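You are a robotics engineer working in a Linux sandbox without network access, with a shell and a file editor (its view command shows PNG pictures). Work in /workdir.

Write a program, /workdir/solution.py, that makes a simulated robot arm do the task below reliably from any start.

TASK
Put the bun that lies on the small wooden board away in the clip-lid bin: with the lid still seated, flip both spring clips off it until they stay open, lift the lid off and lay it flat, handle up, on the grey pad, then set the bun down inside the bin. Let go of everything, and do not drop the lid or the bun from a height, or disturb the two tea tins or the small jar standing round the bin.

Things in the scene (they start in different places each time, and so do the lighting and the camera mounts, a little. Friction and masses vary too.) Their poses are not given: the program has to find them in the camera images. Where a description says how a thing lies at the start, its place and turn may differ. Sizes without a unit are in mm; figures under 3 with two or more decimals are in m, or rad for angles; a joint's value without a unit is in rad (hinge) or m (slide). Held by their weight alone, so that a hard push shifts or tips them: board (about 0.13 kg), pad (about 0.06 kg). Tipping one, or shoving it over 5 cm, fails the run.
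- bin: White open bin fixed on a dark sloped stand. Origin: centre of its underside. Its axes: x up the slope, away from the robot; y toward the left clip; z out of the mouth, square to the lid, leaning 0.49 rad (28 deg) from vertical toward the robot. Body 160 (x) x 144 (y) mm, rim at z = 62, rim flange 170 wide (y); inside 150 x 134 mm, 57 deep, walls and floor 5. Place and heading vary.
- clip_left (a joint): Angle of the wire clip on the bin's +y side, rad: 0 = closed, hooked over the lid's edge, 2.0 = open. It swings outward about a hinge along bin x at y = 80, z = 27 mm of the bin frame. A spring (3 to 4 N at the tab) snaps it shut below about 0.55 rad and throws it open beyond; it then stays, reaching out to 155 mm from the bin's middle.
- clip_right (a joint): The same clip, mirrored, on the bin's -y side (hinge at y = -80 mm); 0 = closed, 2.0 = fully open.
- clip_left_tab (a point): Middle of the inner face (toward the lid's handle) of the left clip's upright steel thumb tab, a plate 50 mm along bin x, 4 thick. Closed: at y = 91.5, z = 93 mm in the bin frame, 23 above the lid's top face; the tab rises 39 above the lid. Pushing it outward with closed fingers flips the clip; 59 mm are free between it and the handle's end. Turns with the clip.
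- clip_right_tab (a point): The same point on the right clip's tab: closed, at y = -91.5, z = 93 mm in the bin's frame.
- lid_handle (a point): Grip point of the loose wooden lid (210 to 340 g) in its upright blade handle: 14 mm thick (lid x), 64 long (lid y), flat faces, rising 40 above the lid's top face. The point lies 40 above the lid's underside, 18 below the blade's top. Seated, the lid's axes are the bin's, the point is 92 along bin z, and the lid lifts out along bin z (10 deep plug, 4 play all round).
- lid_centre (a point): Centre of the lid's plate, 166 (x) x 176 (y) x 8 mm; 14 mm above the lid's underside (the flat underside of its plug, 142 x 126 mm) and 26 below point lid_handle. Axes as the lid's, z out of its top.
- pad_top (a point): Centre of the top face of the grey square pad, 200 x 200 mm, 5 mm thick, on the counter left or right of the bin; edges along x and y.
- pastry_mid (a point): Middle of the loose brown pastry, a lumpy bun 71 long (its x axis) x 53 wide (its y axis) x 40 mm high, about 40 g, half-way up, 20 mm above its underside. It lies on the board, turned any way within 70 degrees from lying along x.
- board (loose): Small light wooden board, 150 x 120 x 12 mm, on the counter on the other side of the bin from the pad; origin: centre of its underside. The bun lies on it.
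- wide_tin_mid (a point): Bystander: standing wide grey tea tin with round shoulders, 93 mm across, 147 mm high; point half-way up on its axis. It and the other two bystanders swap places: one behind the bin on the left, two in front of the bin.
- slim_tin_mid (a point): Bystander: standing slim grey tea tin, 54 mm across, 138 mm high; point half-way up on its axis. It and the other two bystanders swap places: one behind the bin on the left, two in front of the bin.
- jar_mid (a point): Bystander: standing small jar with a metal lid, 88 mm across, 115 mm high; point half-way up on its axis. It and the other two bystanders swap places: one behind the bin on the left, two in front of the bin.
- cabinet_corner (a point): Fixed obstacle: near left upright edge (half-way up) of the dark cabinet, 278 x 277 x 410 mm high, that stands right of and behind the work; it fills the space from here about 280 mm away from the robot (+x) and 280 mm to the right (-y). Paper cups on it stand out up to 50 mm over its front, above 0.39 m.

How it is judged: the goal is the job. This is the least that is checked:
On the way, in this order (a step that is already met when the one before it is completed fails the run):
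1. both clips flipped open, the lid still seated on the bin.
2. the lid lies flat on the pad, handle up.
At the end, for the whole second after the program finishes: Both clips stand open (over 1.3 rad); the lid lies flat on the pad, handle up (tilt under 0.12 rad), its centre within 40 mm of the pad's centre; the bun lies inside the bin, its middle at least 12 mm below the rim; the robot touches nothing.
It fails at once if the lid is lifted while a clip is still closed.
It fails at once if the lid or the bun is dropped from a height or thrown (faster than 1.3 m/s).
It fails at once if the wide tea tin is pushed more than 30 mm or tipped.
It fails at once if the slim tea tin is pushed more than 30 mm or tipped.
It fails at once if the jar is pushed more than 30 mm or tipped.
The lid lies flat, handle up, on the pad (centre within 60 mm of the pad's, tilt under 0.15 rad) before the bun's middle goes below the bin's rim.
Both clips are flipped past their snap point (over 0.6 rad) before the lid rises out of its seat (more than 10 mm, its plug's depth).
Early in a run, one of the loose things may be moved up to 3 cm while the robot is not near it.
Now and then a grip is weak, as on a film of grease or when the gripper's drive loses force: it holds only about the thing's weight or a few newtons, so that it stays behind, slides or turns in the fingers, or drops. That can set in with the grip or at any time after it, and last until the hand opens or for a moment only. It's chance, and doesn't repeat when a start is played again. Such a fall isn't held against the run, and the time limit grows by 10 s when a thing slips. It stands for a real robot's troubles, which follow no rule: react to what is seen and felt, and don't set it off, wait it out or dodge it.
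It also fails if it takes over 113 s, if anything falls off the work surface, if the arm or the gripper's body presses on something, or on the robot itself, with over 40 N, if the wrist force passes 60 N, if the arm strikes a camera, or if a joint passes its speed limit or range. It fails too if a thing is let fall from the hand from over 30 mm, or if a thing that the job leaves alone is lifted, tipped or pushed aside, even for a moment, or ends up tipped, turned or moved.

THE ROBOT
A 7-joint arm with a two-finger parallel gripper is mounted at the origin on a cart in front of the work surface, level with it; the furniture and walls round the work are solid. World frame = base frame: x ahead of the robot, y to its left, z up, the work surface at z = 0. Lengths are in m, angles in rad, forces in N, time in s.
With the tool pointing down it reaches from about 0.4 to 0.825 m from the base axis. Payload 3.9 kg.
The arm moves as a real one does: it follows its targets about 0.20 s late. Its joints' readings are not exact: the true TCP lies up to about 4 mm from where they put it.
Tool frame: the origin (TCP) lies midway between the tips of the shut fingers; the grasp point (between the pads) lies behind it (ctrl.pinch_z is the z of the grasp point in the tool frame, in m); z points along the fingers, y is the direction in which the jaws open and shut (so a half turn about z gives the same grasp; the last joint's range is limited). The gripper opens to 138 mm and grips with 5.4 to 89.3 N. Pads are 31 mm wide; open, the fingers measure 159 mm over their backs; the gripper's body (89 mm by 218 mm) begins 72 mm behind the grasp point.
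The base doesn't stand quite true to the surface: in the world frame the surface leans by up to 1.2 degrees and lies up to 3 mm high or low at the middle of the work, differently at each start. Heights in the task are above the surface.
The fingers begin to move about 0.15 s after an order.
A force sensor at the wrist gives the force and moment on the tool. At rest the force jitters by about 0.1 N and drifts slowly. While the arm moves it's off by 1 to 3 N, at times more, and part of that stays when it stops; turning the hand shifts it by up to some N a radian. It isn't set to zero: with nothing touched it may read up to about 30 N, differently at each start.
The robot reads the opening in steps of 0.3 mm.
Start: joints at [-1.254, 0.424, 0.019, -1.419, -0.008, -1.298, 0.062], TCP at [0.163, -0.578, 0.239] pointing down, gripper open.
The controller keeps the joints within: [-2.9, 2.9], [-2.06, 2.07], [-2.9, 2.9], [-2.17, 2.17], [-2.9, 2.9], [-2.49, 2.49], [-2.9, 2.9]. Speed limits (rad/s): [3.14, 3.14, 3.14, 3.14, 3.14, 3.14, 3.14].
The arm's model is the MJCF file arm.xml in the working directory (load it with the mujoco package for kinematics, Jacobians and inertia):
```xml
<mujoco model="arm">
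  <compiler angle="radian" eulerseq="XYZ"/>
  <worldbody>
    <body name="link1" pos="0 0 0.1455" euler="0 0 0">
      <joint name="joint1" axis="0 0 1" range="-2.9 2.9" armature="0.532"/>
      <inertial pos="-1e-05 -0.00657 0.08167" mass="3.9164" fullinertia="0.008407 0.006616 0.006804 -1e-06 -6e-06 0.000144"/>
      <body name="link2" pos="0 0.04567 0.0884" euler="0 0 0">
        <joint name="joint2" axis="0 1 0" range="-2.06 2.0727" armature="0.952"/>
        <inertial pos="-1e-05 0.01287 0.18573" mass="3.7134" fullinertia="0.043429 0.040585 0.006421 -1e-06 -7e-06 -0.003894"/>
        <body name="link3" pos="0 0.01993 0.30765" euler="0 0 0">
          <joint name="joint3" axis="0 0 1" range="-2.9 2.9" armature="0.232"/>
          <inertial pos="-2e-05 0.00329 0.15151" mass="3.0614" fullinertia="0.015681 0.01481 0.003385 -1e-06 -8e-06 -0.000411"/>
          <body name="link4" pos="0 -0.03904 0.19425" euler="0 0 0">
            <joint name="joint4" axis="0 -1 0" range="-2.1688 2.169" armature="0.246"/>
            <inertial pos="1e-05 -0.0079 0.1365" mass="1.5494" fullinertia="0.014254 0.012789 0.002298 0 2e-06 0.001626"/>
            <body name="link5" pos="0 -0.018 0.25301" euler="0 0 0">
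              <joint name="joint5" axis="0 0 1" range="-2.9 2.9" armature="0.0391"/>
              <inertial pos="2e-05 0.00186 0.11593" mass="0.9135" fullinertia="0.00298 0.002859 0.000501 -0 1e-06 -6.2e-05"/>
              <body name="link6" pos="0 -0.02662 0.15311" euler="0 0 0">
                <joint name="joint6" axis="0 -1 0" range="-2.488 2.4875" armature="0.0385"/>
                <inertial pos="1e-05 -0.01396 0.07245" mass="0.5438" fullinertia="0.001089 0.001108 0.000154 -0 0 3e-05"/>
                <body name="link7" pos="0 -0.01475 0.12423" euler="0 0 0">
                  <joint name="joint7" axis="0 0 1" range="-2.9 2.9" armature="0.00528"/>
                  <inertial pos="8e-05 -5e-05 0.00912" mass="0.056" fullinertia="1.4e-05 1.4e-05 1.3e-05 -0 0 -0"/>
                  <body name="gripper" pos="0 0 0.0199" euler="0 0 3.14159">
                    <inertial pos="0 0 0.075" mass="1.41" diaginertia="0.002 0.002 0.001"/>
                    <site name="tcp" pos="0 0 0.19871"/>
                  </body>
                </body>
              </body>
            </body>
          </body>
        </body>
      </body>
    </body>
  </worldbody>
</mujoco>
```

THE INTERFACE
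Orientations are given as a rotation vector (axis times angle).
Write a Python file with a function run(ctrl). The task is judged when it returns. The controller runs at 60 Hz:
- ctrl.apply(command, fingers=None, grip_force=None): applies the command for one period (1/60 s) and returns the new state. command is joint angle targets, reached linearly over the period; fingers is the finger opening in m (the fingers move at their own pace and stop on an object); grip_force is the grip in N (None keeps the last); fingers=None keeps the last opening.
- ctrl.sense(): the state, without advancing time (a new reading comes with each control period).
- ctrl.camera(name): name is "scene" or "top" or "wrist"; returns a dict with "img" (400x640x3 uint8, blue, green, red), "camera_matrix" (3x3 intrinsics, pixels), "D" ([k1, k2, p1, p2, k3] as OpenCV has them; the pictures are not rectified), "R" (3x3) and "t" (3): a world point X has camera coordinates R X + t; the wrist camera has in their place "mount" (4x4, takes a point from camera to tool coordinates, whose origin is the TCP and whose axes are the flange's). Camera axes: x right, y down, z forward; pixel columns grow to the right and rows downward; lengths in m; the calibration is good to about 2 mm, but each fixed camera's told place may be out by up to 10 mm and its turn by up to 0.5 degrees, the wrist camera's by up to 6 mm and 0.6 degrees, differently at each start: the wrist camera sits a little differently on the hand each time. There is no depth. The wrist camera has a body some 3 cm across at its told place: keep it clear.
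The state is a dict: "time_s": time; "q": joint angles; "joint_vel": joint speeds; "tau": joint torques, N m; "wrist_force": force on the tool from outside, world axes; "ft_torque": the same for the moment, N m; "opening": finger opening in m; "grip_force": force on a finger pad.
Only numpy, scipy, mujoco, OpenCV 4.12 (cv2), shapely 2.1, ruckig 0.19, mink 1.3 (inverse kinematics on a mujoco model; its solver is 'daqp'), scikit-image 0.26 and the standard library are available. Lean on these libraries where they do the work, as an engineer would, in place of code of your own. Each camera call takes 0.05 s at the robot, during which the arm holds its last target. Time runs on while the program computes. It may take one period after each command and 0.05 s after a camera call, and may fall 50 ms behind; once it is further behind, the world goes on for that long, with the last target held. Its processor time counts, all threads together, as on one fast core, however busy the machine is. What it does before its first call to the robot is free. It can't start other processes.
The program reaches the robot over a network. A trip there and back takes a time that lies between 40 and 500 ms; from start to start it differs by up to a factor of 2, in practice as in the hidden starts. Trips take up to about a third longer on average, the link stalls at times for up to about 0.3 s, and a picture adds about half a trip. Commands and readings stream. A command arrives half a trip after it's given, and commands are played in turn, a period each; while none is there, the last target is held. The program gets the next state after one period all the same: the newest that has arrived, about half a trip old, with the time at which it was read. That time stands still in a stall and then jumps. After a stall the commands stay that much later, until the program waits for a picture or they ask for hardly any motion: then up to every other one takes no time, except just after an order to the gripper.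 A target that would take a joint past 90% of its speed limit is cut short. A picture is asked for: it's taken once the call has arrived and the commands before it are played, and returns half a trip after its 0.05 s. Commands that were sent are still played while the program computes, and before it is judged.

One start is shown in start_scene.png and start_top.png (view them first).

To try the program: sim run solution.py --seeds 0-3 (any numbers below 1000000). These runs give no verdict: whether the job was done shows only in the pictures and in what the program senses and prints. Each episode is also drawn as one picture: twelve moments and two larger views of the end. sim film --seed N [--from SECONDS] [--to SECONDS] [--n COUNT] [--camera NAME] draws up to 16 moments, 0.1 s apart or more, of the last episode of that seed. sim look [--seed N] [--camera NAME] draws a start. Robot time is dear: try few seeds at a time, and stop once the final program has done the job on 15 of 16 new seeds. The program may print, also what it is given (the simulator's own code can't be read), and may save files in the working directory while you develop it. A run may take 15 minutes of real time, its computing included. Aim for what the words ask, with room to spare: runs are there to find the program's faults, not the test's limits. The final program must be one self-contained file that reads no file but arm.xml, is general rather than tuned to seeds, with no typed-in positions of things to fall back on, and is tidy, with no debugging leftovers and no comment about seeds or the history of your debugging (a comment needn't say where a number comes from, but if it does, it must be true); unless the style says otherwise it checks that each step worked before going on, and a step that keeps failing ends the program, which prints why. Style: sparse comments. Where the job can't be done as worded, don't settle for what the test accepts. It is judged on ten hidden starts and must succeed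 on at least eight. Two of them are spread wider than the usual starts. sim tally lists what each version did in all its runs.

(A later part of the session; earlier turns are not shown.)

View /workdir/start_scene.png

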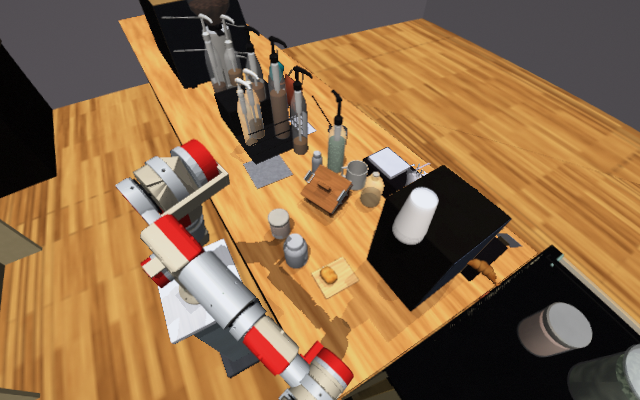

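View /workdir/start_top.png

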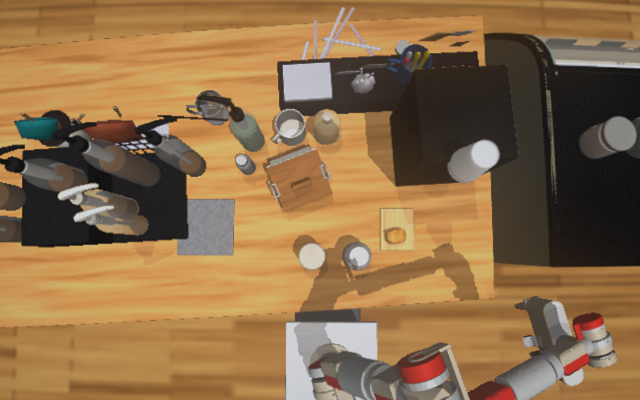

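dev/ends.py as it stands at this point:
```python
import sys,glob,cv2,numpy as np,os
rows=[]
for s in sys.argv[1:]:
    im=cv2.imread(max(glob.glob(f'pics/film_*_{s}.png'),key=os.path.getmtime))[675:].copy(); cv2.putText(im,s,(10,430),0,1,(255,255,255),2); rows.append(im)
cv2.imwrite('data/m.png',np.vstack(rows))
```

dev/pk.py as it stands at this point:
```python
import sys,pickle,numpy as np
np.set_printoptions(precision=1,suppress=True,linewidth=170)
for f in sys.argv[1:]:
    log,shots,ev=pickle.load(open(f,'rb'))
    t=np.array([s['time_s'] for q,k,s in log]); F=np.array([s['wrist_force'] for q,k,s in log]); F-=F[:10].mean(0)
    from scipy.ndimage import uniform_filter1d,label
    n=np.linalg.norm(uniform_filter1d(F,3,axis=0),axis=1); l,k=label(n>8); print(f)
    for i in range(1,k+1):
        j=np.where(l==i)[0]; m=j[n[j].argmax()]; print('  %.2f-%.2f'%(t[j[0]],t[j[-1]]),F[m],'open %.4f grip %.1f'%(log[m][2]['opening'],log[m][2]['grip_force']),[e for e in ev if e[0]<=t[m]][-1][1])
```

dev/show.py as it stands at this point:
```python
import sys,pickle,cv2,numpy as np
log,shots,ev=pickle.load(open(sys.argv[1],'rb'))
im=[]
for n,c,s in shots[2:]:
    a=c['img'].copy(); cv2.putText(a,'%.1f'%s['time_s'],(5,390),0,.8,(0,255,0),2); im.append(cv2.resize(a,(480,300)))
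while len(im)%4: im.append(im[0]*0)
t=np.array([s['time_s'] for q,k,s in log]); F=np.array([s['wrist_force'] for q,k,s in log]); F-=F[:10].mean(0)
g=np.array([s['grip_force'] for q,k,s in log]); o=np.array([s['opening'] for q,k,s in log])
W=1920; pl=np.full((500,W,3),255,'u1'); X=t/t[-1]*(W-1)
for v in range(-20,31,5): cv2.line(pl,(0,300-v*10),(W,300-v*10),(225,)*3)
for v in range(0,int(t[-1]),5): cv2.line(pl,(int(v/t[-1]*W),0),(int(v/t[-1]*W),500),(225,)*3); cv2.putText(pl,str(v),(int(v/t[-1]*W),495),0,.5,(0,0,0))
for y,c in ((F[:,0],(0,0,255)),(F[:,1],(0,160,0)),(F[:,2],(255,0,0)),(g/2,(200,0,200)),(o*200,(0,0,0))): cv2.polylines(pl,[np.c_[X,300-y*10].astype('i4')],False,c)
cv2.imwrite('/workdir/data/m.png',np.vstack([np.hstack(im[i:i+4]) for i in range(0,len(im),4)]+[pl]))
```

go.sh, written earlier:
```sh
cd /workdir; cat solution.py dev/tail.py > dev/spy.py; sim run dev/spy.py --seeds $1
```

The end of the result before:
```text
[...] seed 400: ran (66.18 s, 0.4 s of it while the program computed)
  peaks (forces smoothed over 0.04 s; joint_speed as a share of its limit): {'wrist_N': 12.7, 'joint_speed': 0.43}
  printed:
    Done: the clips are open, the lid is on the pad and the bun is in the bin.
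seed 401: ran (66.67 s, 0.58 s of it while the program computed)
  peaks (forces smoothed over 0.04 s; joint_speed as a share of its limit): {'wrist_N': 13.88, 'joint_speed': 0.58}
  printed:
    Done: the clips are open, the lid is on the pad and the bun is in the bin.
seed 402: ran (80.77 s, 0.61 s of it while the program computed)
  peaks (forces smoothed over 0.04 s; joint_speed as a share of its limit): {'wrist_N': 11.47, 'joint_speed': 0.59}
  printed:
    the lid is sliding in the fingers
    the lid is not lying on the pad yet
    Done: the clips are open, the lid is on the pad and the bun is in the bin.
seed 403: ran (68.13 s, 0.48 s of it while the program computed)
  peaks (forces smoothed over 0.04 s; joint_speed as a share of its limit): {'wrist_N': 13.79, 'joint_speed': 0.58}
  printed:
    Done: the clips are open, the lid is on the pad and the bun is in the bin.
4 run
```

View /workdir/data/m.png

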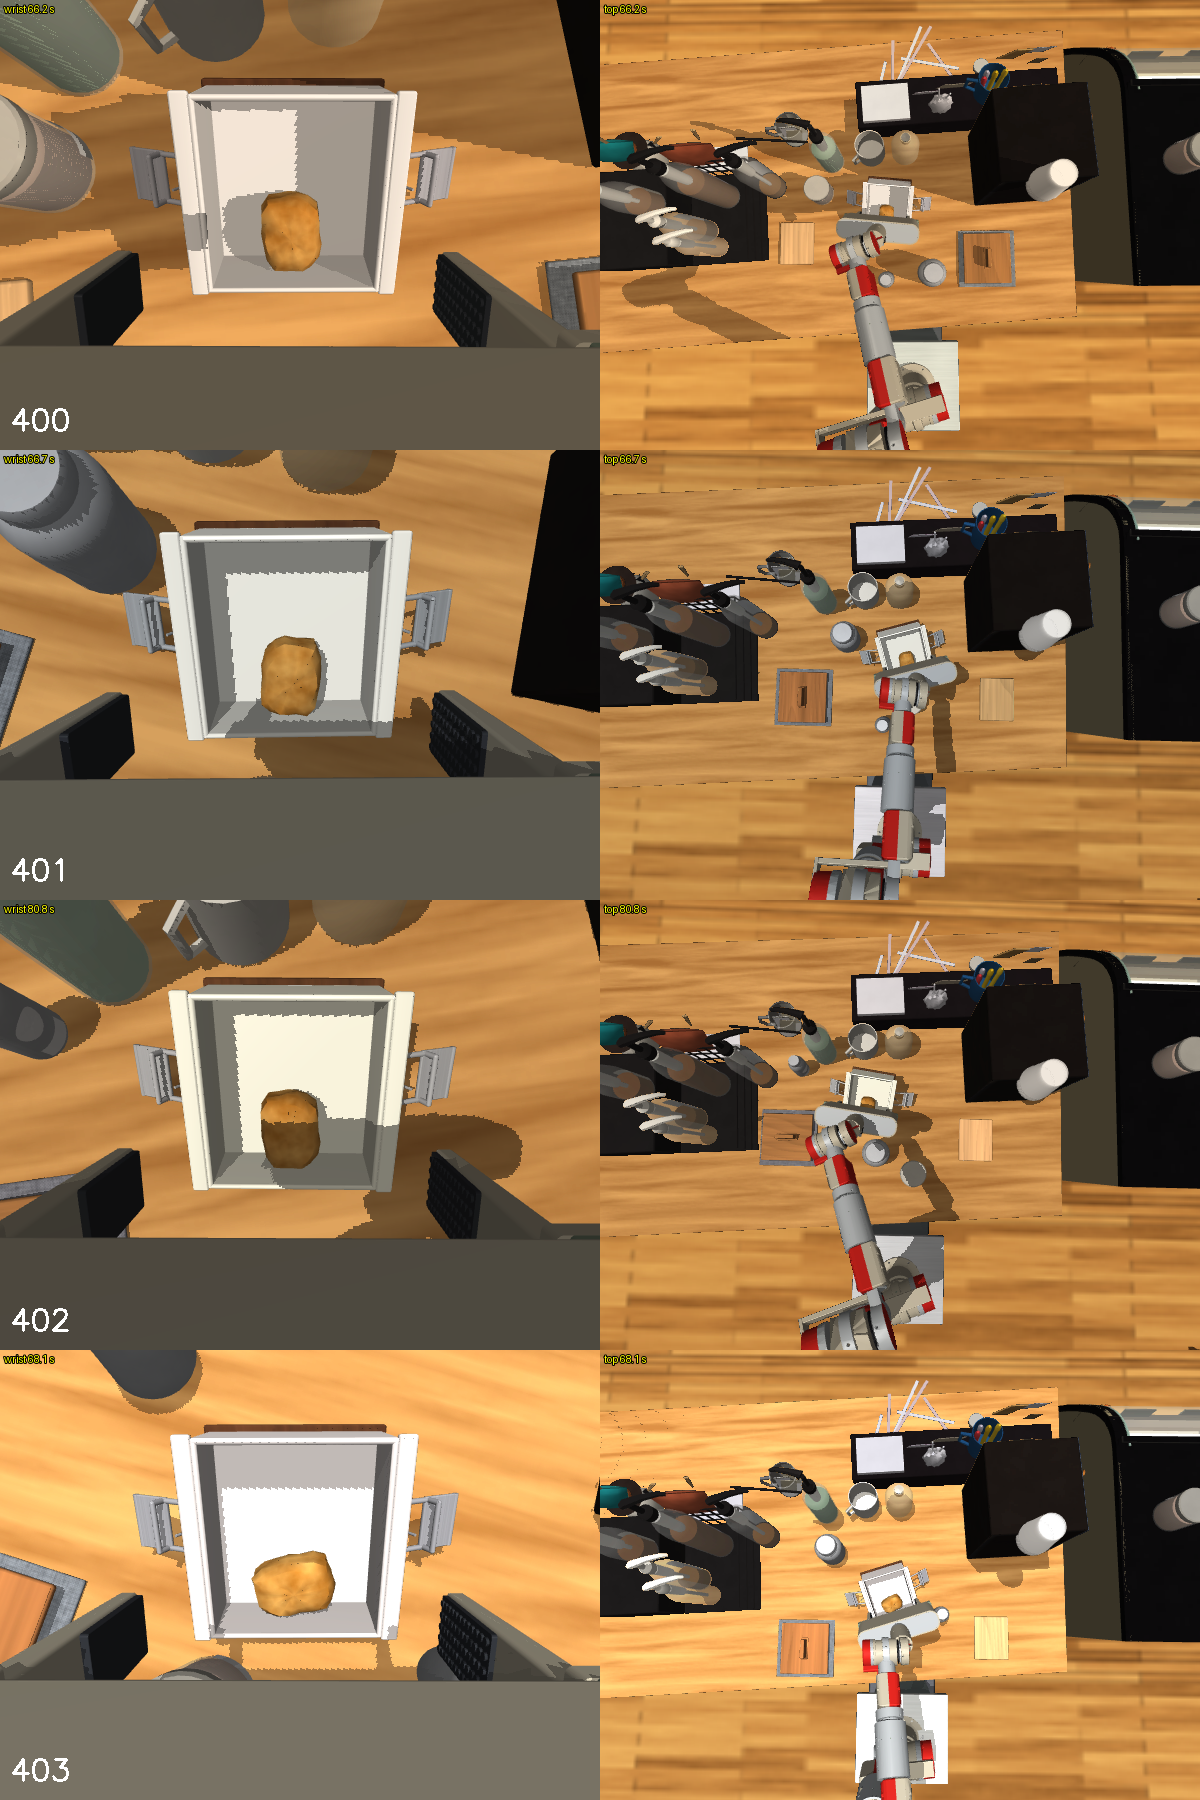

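```bash
cd /workdir && sim run solution.py --seeds 404-407 2>&1 | cut -c1-230 | grep -v drawn; python dev/ends.py 404 405 406 407
```

View /workdir/data/m.png

```text
seed 404: ran (66.18 s, 0.47 s of it while the program computed)
  peaks (forces smoothed over 0.04 s; joint_speed as a share of its limit): {'wrist_N': 30.3, 'joint_speed': 0.59}
  printed:
    Done: the clips are open, the lid is on the pad and the bun is in the bin.
seed 405: ran (69.06 s, 0.48 s of it while the program computed)
  peaks (forces smoothed over 0.04 s; joint_speed as a share of its limit): {'wrist_N': 15.84, 'joint_speed': 0.58}
  printed:
    Done: the clips are open, the lid is on the pad and the bun is in the bin.
seed 406: ran (67.67 s, 0.5 s of it while the program computed)
  peaks (forces smoothed over 0.04 s; joint_speed as a share of its limit): {'wrist_N': 13.75, 'joint_speed': 0.57}
  printed:
    the grip is weak
    the grip is weak
    Done: the clips are open, the lid is on the pad and the bun is in the bin.
seed 407: ran (67.3 s, 0.47 s of it while the program computed)
  peaks (forces smoothed over 0.04 s; joint_speed as a share of its limit): {'wrist_N': 12.41, 'joint_speed': 0.59}
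  printed:
    Done: the clips are open, the lid is on the pad and the bun is in the bin.
4 run
```

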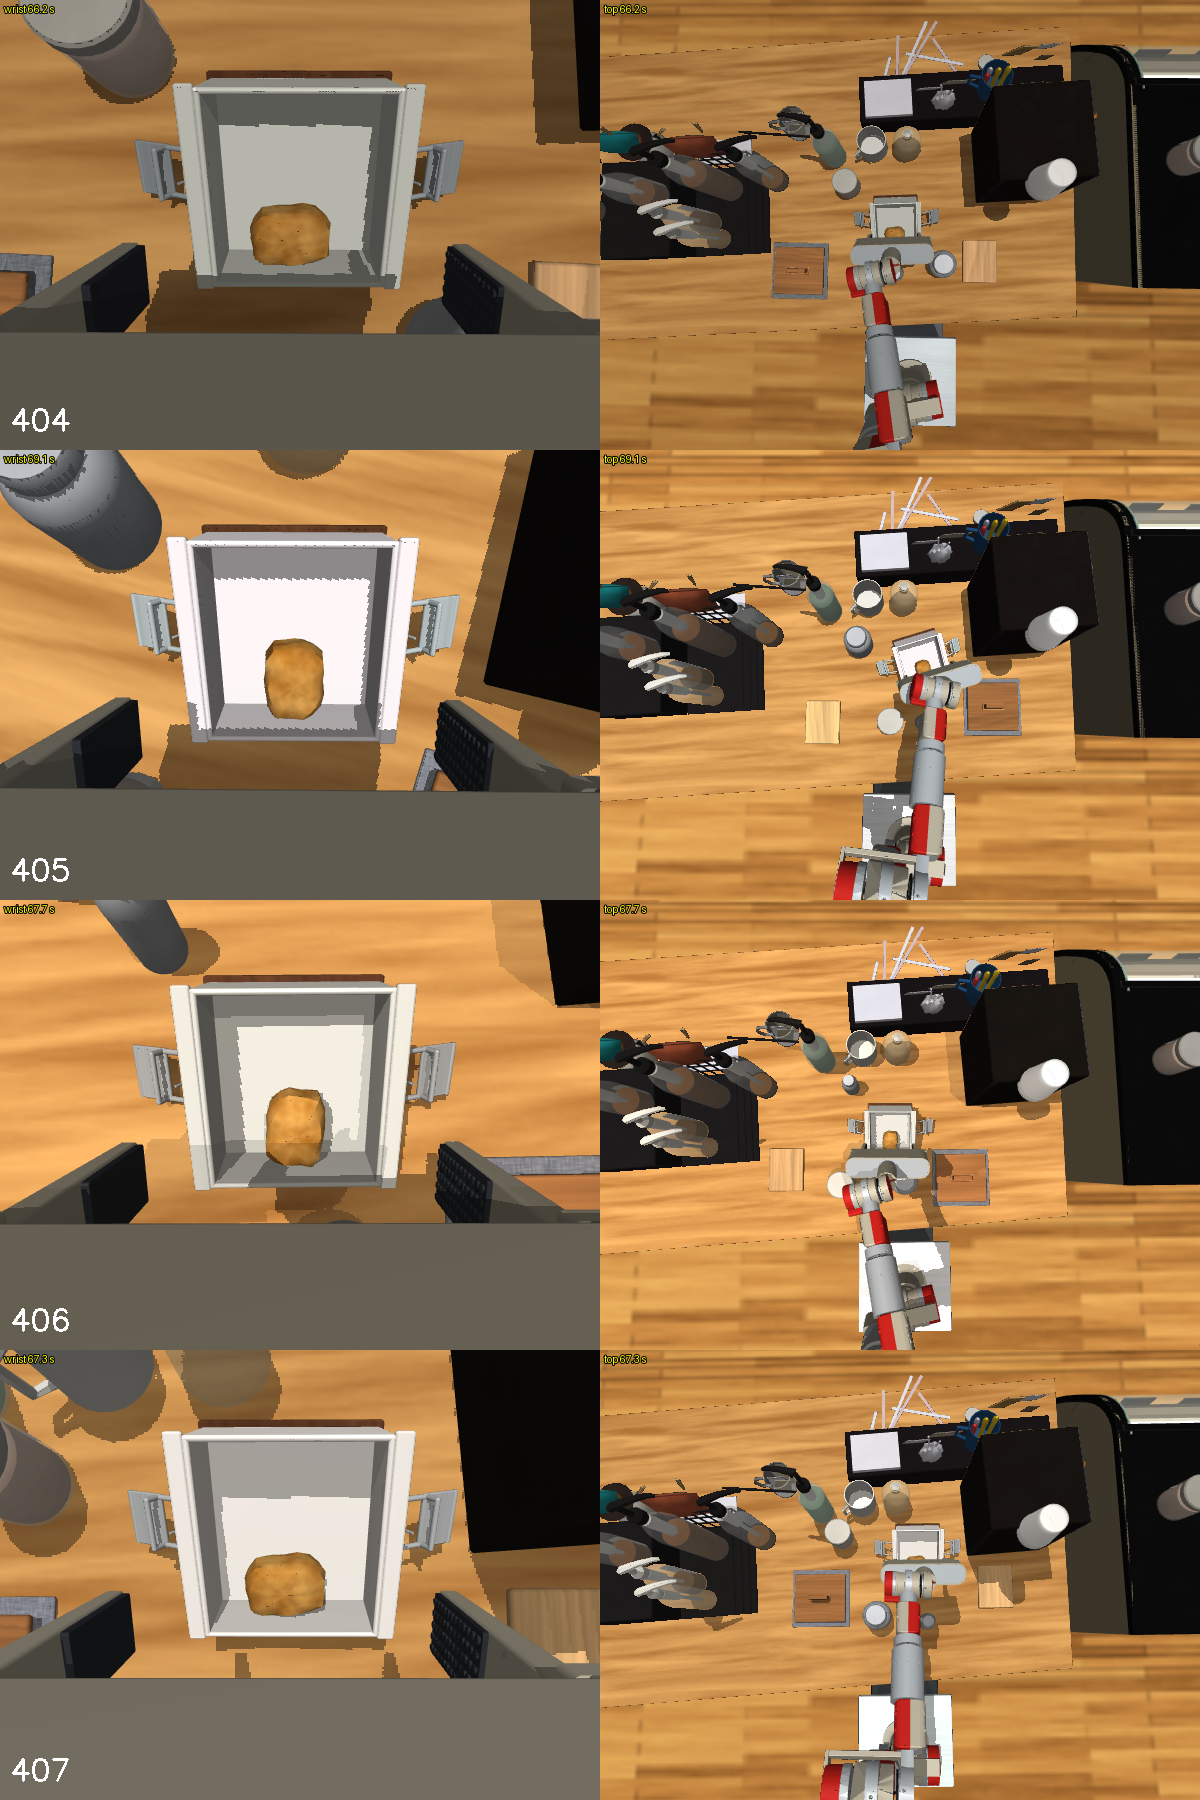

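```bash
cd /workdir && mv data/run_*.pkl data/old/; sh dev/go.sh 404 2>&1 | cut -c1-170; python dev/pk.py data/run_*.pkl; python dev/show.py data/run_*.pkl; sim tally | tail -4
```

View /workdir/data/m.png

```text
seed 404: ran (66.54 s, 0.65 s of it while the program computed)
  peaks (forces smoothed over 0.04 s; joint_speed as a share of its limit): {'wrist_N': 30.32, 'joint_speed': 0.59}
  printed:
    0.6 fit_mount 1.00
    0.6 fit_plate 0.166 [521.7  58.8 109.8] [-0.01  -0.49   0.041] m=0.81
    0.8 choose gap 0.150 n=6 tilt 0.30
    4.3 fit_plate 0.166 [529.3  56.7 106.4] [-0.003 -0.504  0.037] m=0.77
    4.3 fit_plate 0.166 [529.3  56.7 106.4] [-0.003 -0.504  0.037] m=0.77
    4.3 choose gap 0.046 n=18 tilt 0.37
    14.8 choose gap 0.151 n=6 tilt 0.30
    16.6 shut_clips []
    16.6 choose gap 0.047 n=20 tilt 0.00
    19.5 fit_plate 0.2 [377.2 402.8  -3.7] [ 0.003 -0.013 -0.002] m=1.00
    19.9 choose gap 0.025 n=300 tilt 0.52
    20.0 choose gap 0.082 n=15 tilt 0.52
    22.7 fit_plate 0.166 [530.3  55.9 106.9] [ 0.017 -0.508  0.04 ] m=0.92
    26.2 grip 0.0140 25.0
    27.9 fit_plate 0.166 [519.   54.9 123.5] [ 0.016 -0.505  0.039] m=0.96
    27.9 lid_in_hand [ 0.  -0.4  0.3] [-0.001  0.     0.   ]
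    27.9 choose gap 0.025 n=60 tilt 0.15
    33.0 fit_plate 0.166 [376.9 402.9  40.7] [-0.002 -0.013 -0.002] m=1.00
    33.0 lid_in_hand [ 0.   0.  -0.2] [-0.004 -0.    -0.001]
    36.6 touch_down off 0.6
    37.2 choose gap 0.088 n=15 tilt 0.16
    38.5 choose gap 0.031 n=20 tilt 0.00
    41.2 fit_plate 0.166 [377.1 402.9  12.8] [ 0.008 -0.021 -0.006] m=1.00
    41.2 fit_plate 0.2 [377.1 402.5  -3.8] [ 0.005 -0.017 -0.003] m=1.00
    41.9 choose gap 0.094 n=20 tilt 0.00
    45.4 spot_bun [ 400.2 -235.7   32. ] [0.    0.    1.394]
    45.4 fit_plate 0.15 [ 422.2 -239.4   -3.7] [ 0.003  0.002 -0.006] m=0.99
    45.4 choose gap 0.045 n=60 tilt 0.00
    45.5 choose gap 0.077 n=15 tilt 0.00
    50.1 grip 0.0510 12.0
    50.1 choose gap 0.022 n=120 tilt 0.35
    50.1 choose gap 0.063 n=15 tilt 0.00
    59.7 touch_down off -3.9
    61.9 choose gap 0.151 n=6 tilt 0.30
    65.0 bun_is_inside True
    Done: the clips are open, the lid is on the pad and the bun is in the bin.
    /workdir/data/run_221943_1415.pkl
seed 404 drawn, picture: /workdir/pics/film_44_404.png
1 run
data/run_221943_1415.pkl
  36.80-37.00 [-2.3 -1.2  8.5] open 0.0140 grip 25.0 touch_down
  59.67-60.78 [-22.4  -1.8  20.8] open 0.0645 grip 14.5 touch_down
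version 12, solution.py: 8 runs, on seeds 300-307; peak wrist force 13 N, highest fall 0 mm, largest shift of a thing to be left alone 6 mm
version 13, dev/spy.py: 1 runs, on seeds 305; peak wrist force 4 N, highest fall 0 mm, largest shift of a thing to be left alone 0 mm
version 14, dev/spy.py: 2 runs, on seeds 305,404; peak wrist force 30 N, highest fall 1 mm, largest shift of a thing to be left alone 0 mm
version 15, solution.py as it stands: 8 runs, on seeds 400-407; peak wrist force 30 N, highest fall 0 mm, largest shift of a thing to be left alone 22 mm
```

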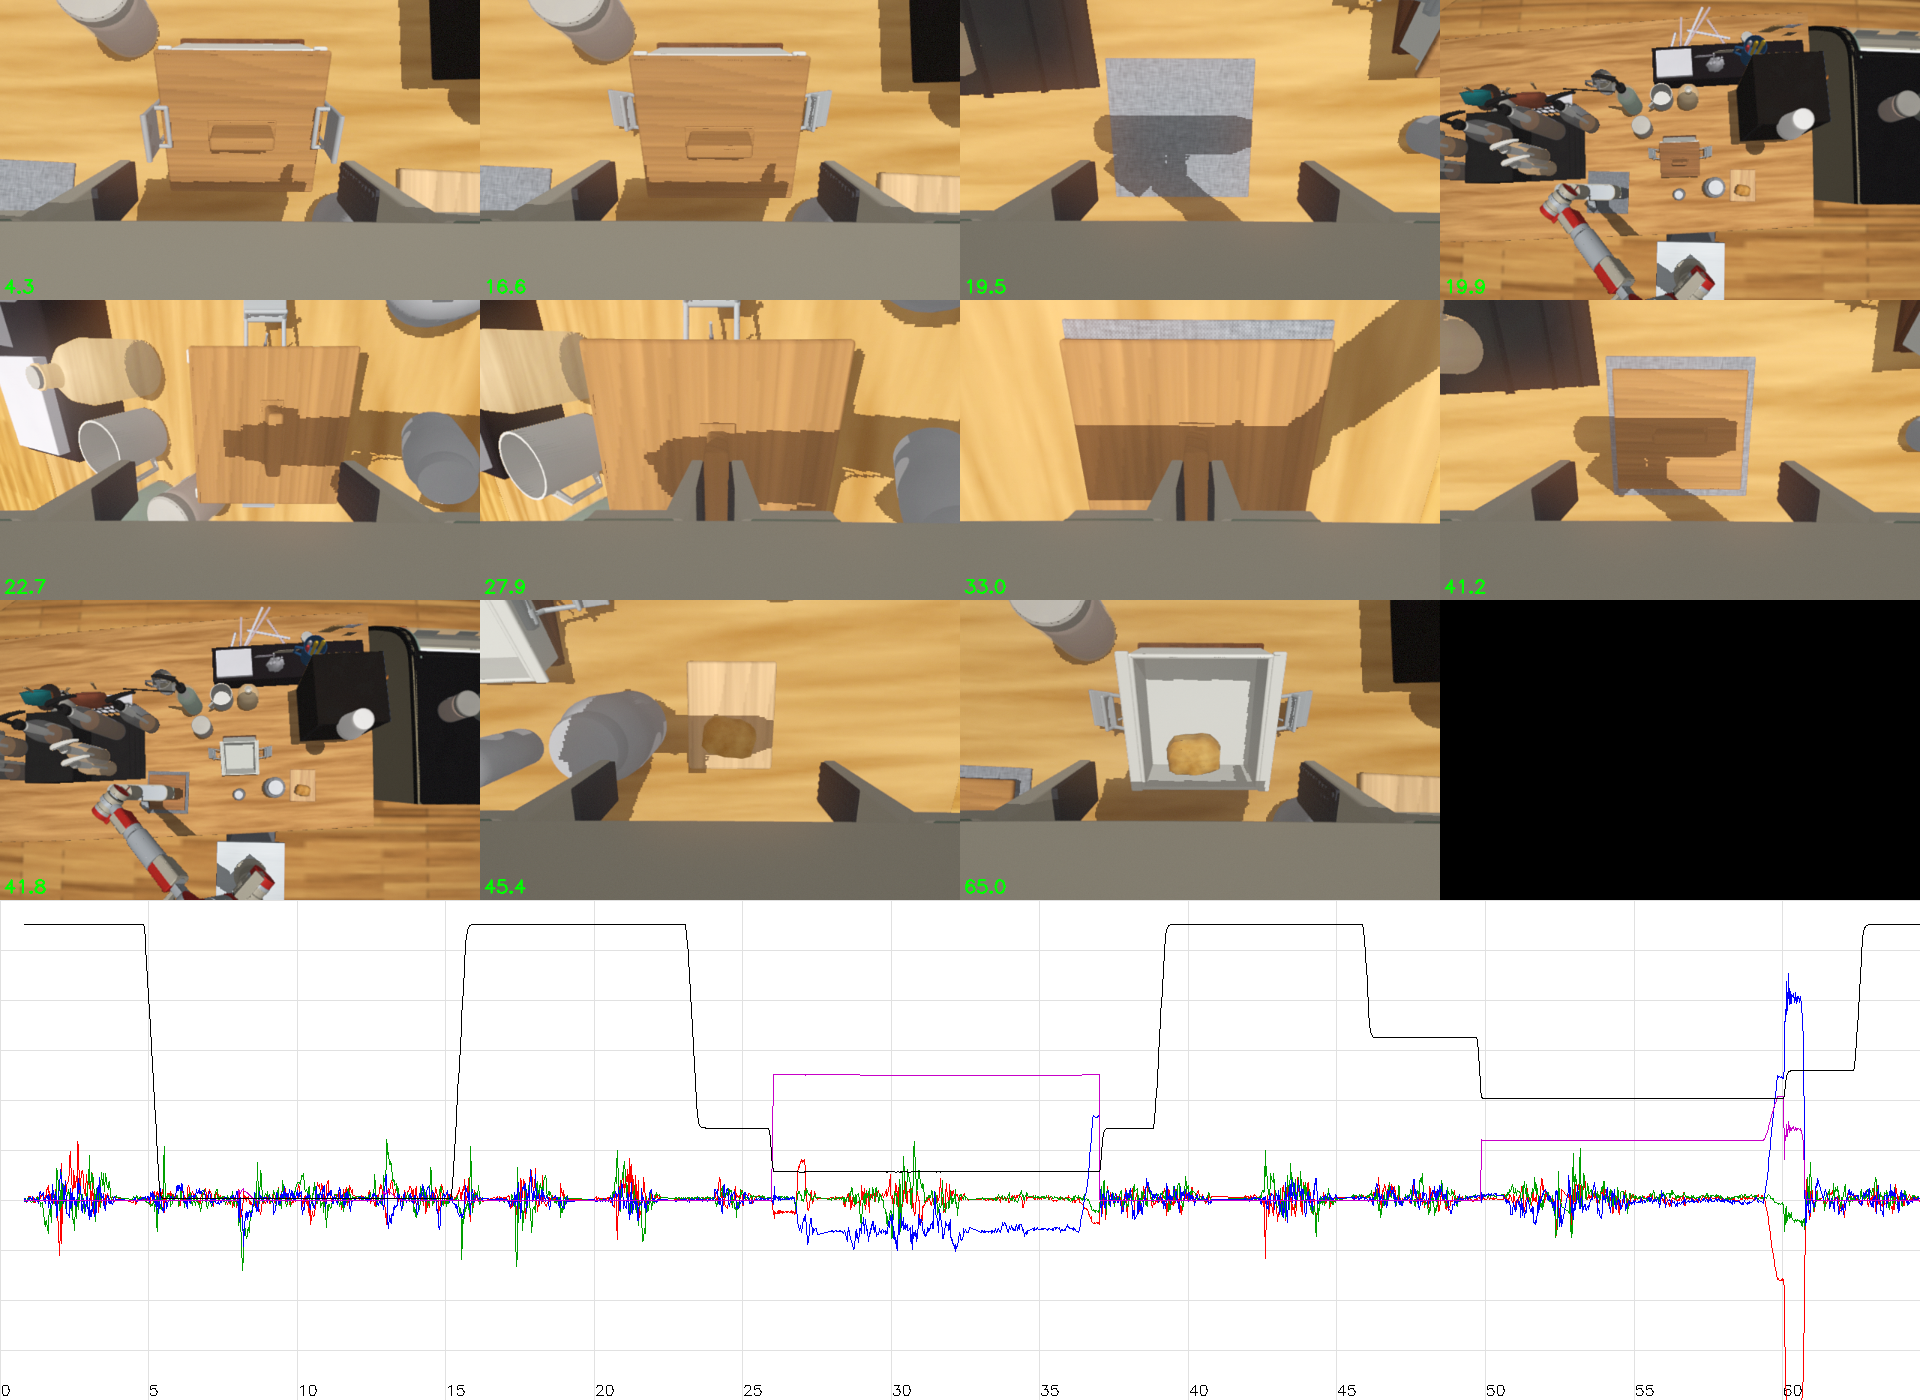

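```bash
cd /workdir && for s in 400 401 402 403 405 406 407; do sim film --seed $s --from 0 --to 42 --n 4 --camera top; done; python - <<'E'
import cv2,numpy as np,glob,os
rows=[]
for s in (400,401,402,403,405,406,407):
    im=cv2.imread(max(glob.glob(f'/workdir/pics/part_*_{s}.png'),key=os.path.getmtime)); h,w=im.shape[0]//2,im.shape[1]//2
    f=[im[r*h:(r+1)*h,c*w:(c+1)*w][130:350,130:490] for r in (0,1) for c in (0,1)]
    g=[cv2.cvtColor(x,cv2.COLOR_BGR2GRAY) for x in f]
    end=cv2.imread(max(glob.glob(f'/workdir/pics/film_*_{s}.png'),key=os.path.getmtime))[675:,600:][130:350,130:490]
    g.append(cv2.cvtColor(end,cv2.COLOR_BGR2GRAY))
    row=np.hstack([f[0]]+[np.dstack([x,x,g[0]]) for x in g[1:]]); cv2.putText(row,str(s),(3,215),0,.7,(255,255,255),2); rows.append(row)
cv2.imwrite('/workdir/data/m.png',np.vstack(rows))
E
```

View /workdir/data/m.png

```text
picture: /workdir/pics/part_2_400.png
picture: /workdir/pics/part_3_401.png
picture: /workdir/pics/part_4_402.png
picture: /workdir/pics/part_5_403.png
picture: /workdir/pics/part_6_405.png
picture: /workdir/pics/part_7_406.png
picture: /workdir/pics/part_8_407.png
```

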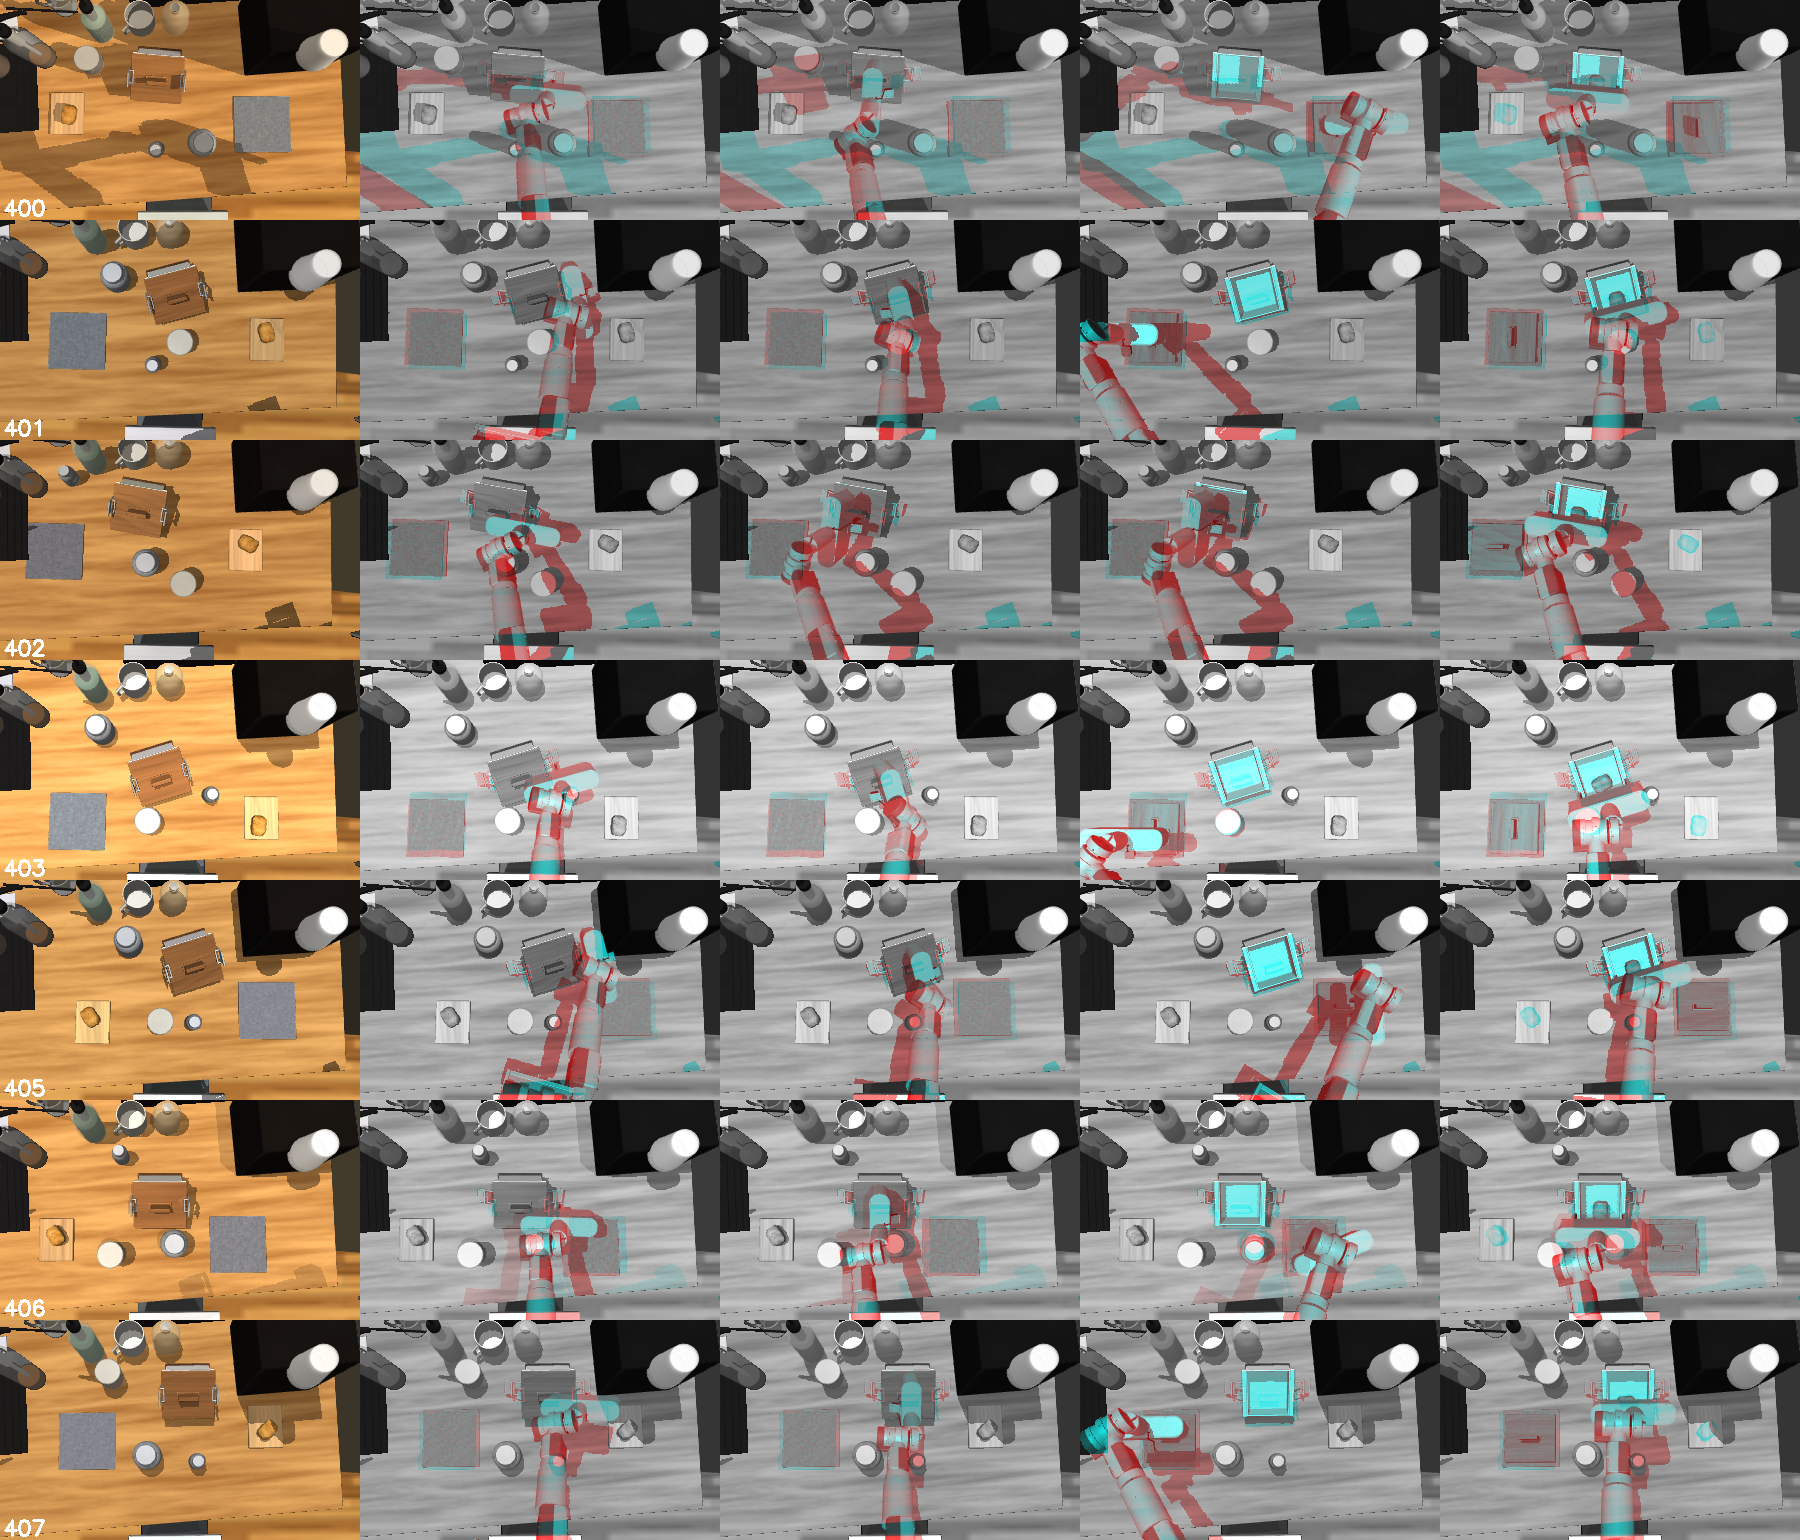

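```bash
cd /workdir && sim film --seed 406 --from 27.5 --to 35 --n 16 --camera wrist; sim film --seed 406 --from 27.5 --to 35 --n 16; sim film --seed 403 --from 26 --to 33.5 --n 16 --camera wrist
```

View /workdir/pics/part_9_406.png

View /workdir/pics/part_11_403.png

```text
picture: /workdir/pics/part_9_406.png
picture: /workdir/pics/part_10_406.png
picture: /workdir/pics/part_11_403.png
```

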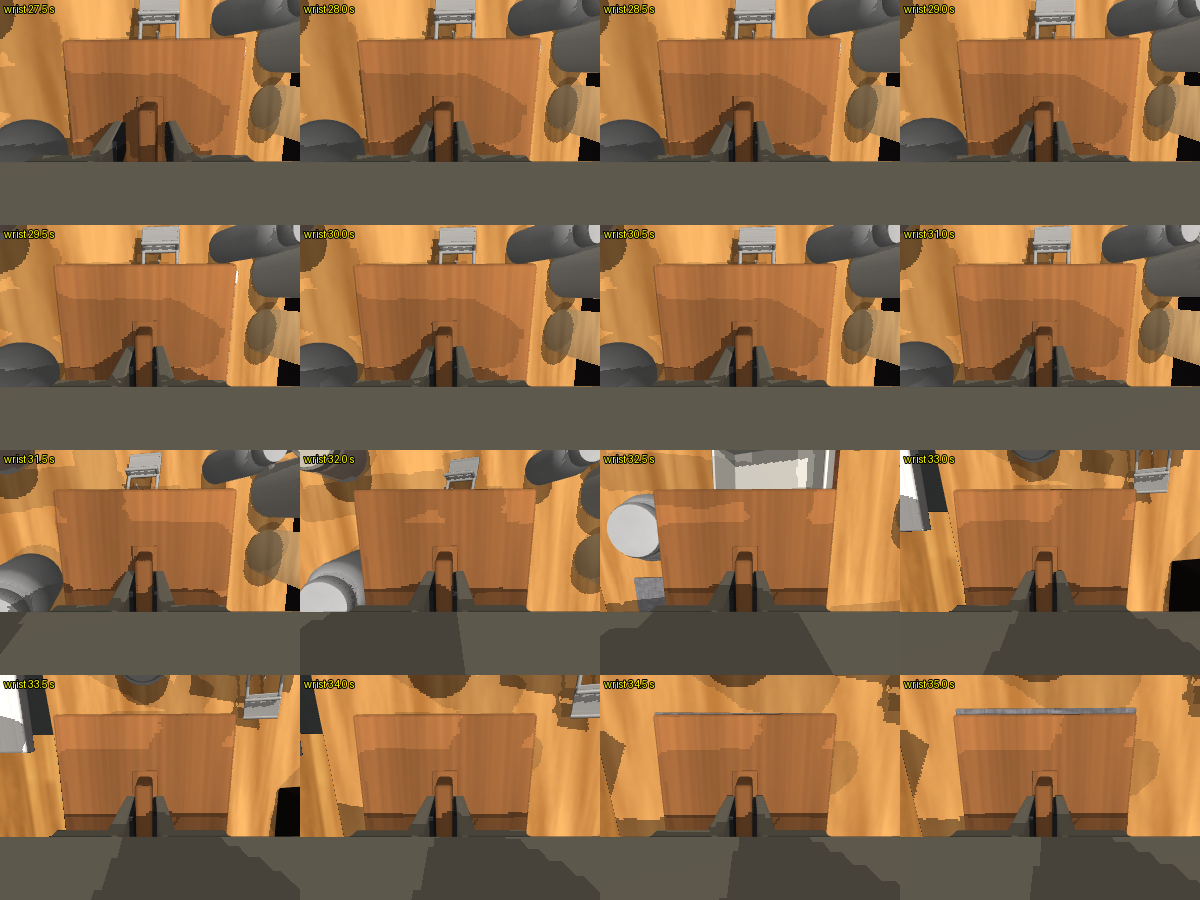

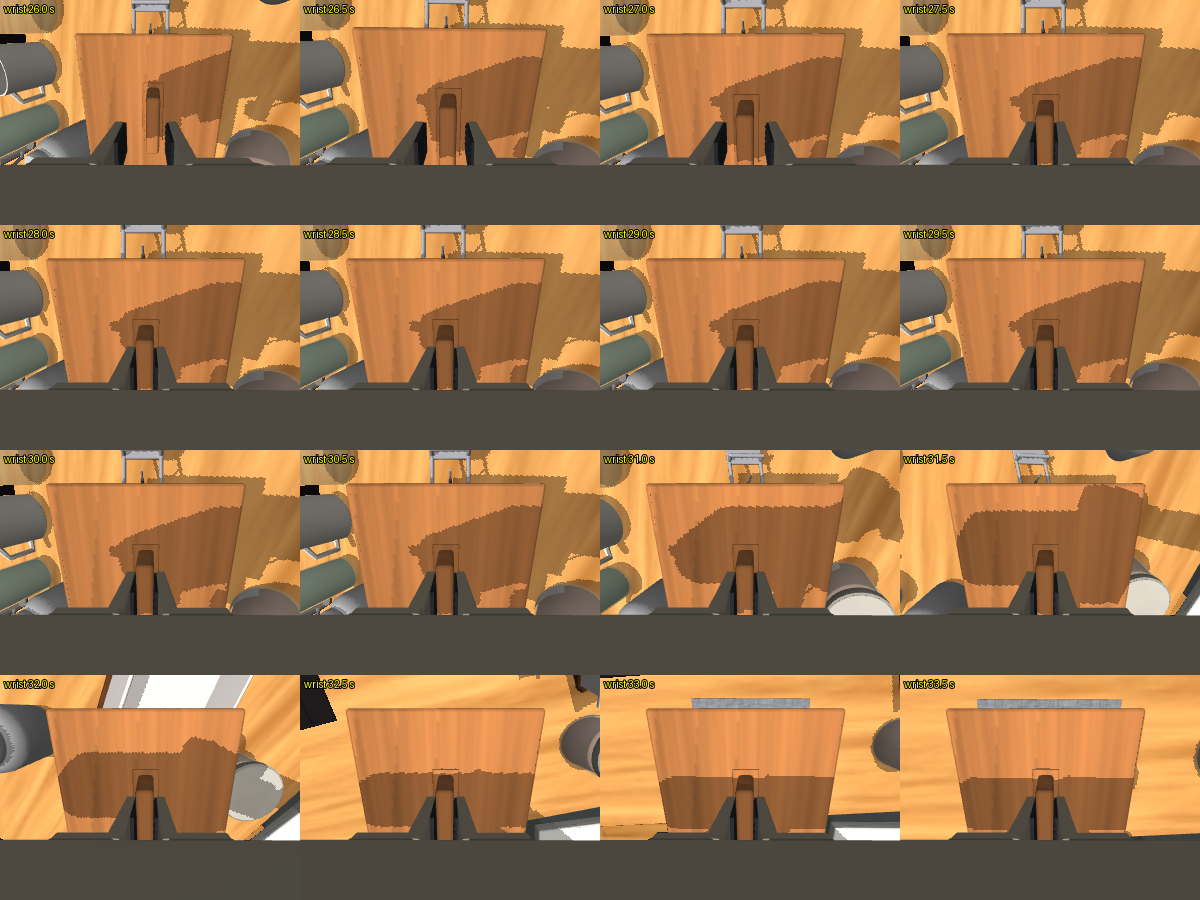

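```bash
cd /workdir && sim film --seed 406 --from 28.4 --to 30.2 --n 4; sim film --seed 406 --from 30.8 --to 32.6 --n 4; sim look --seed 406 --camera top; sim look --seed 403 --camera top; python - <<'E'
import cv2,numpy as np
rows=[]
for p in (12,13):
    im=cv2.imread(f'/workdir/pics/part_{p}_406.png'); h,w=im.shape[0]//2,im.shape[1]//2
    rows.append(np.hstack([cv2.resize(im[r*h:(r+1)*h,c*w:(c+1)*w][140:290,210:360],None,fx=3,fy=3,interpolation=cv2.INTER_CUBIC) for r in (0,1) for c in (0,1)]))
cv2.imwrite('/workdir/data/m.png',np.vstack(rows))
E
```

View /workdir/data/m.png

```text
picture: /workdir/pics/part_12_406.png
picture: /workdir/pics/part_13_406.png
picture: /workdir/pics/look_113.png
picture: /workdir/pics/look_114.png
```

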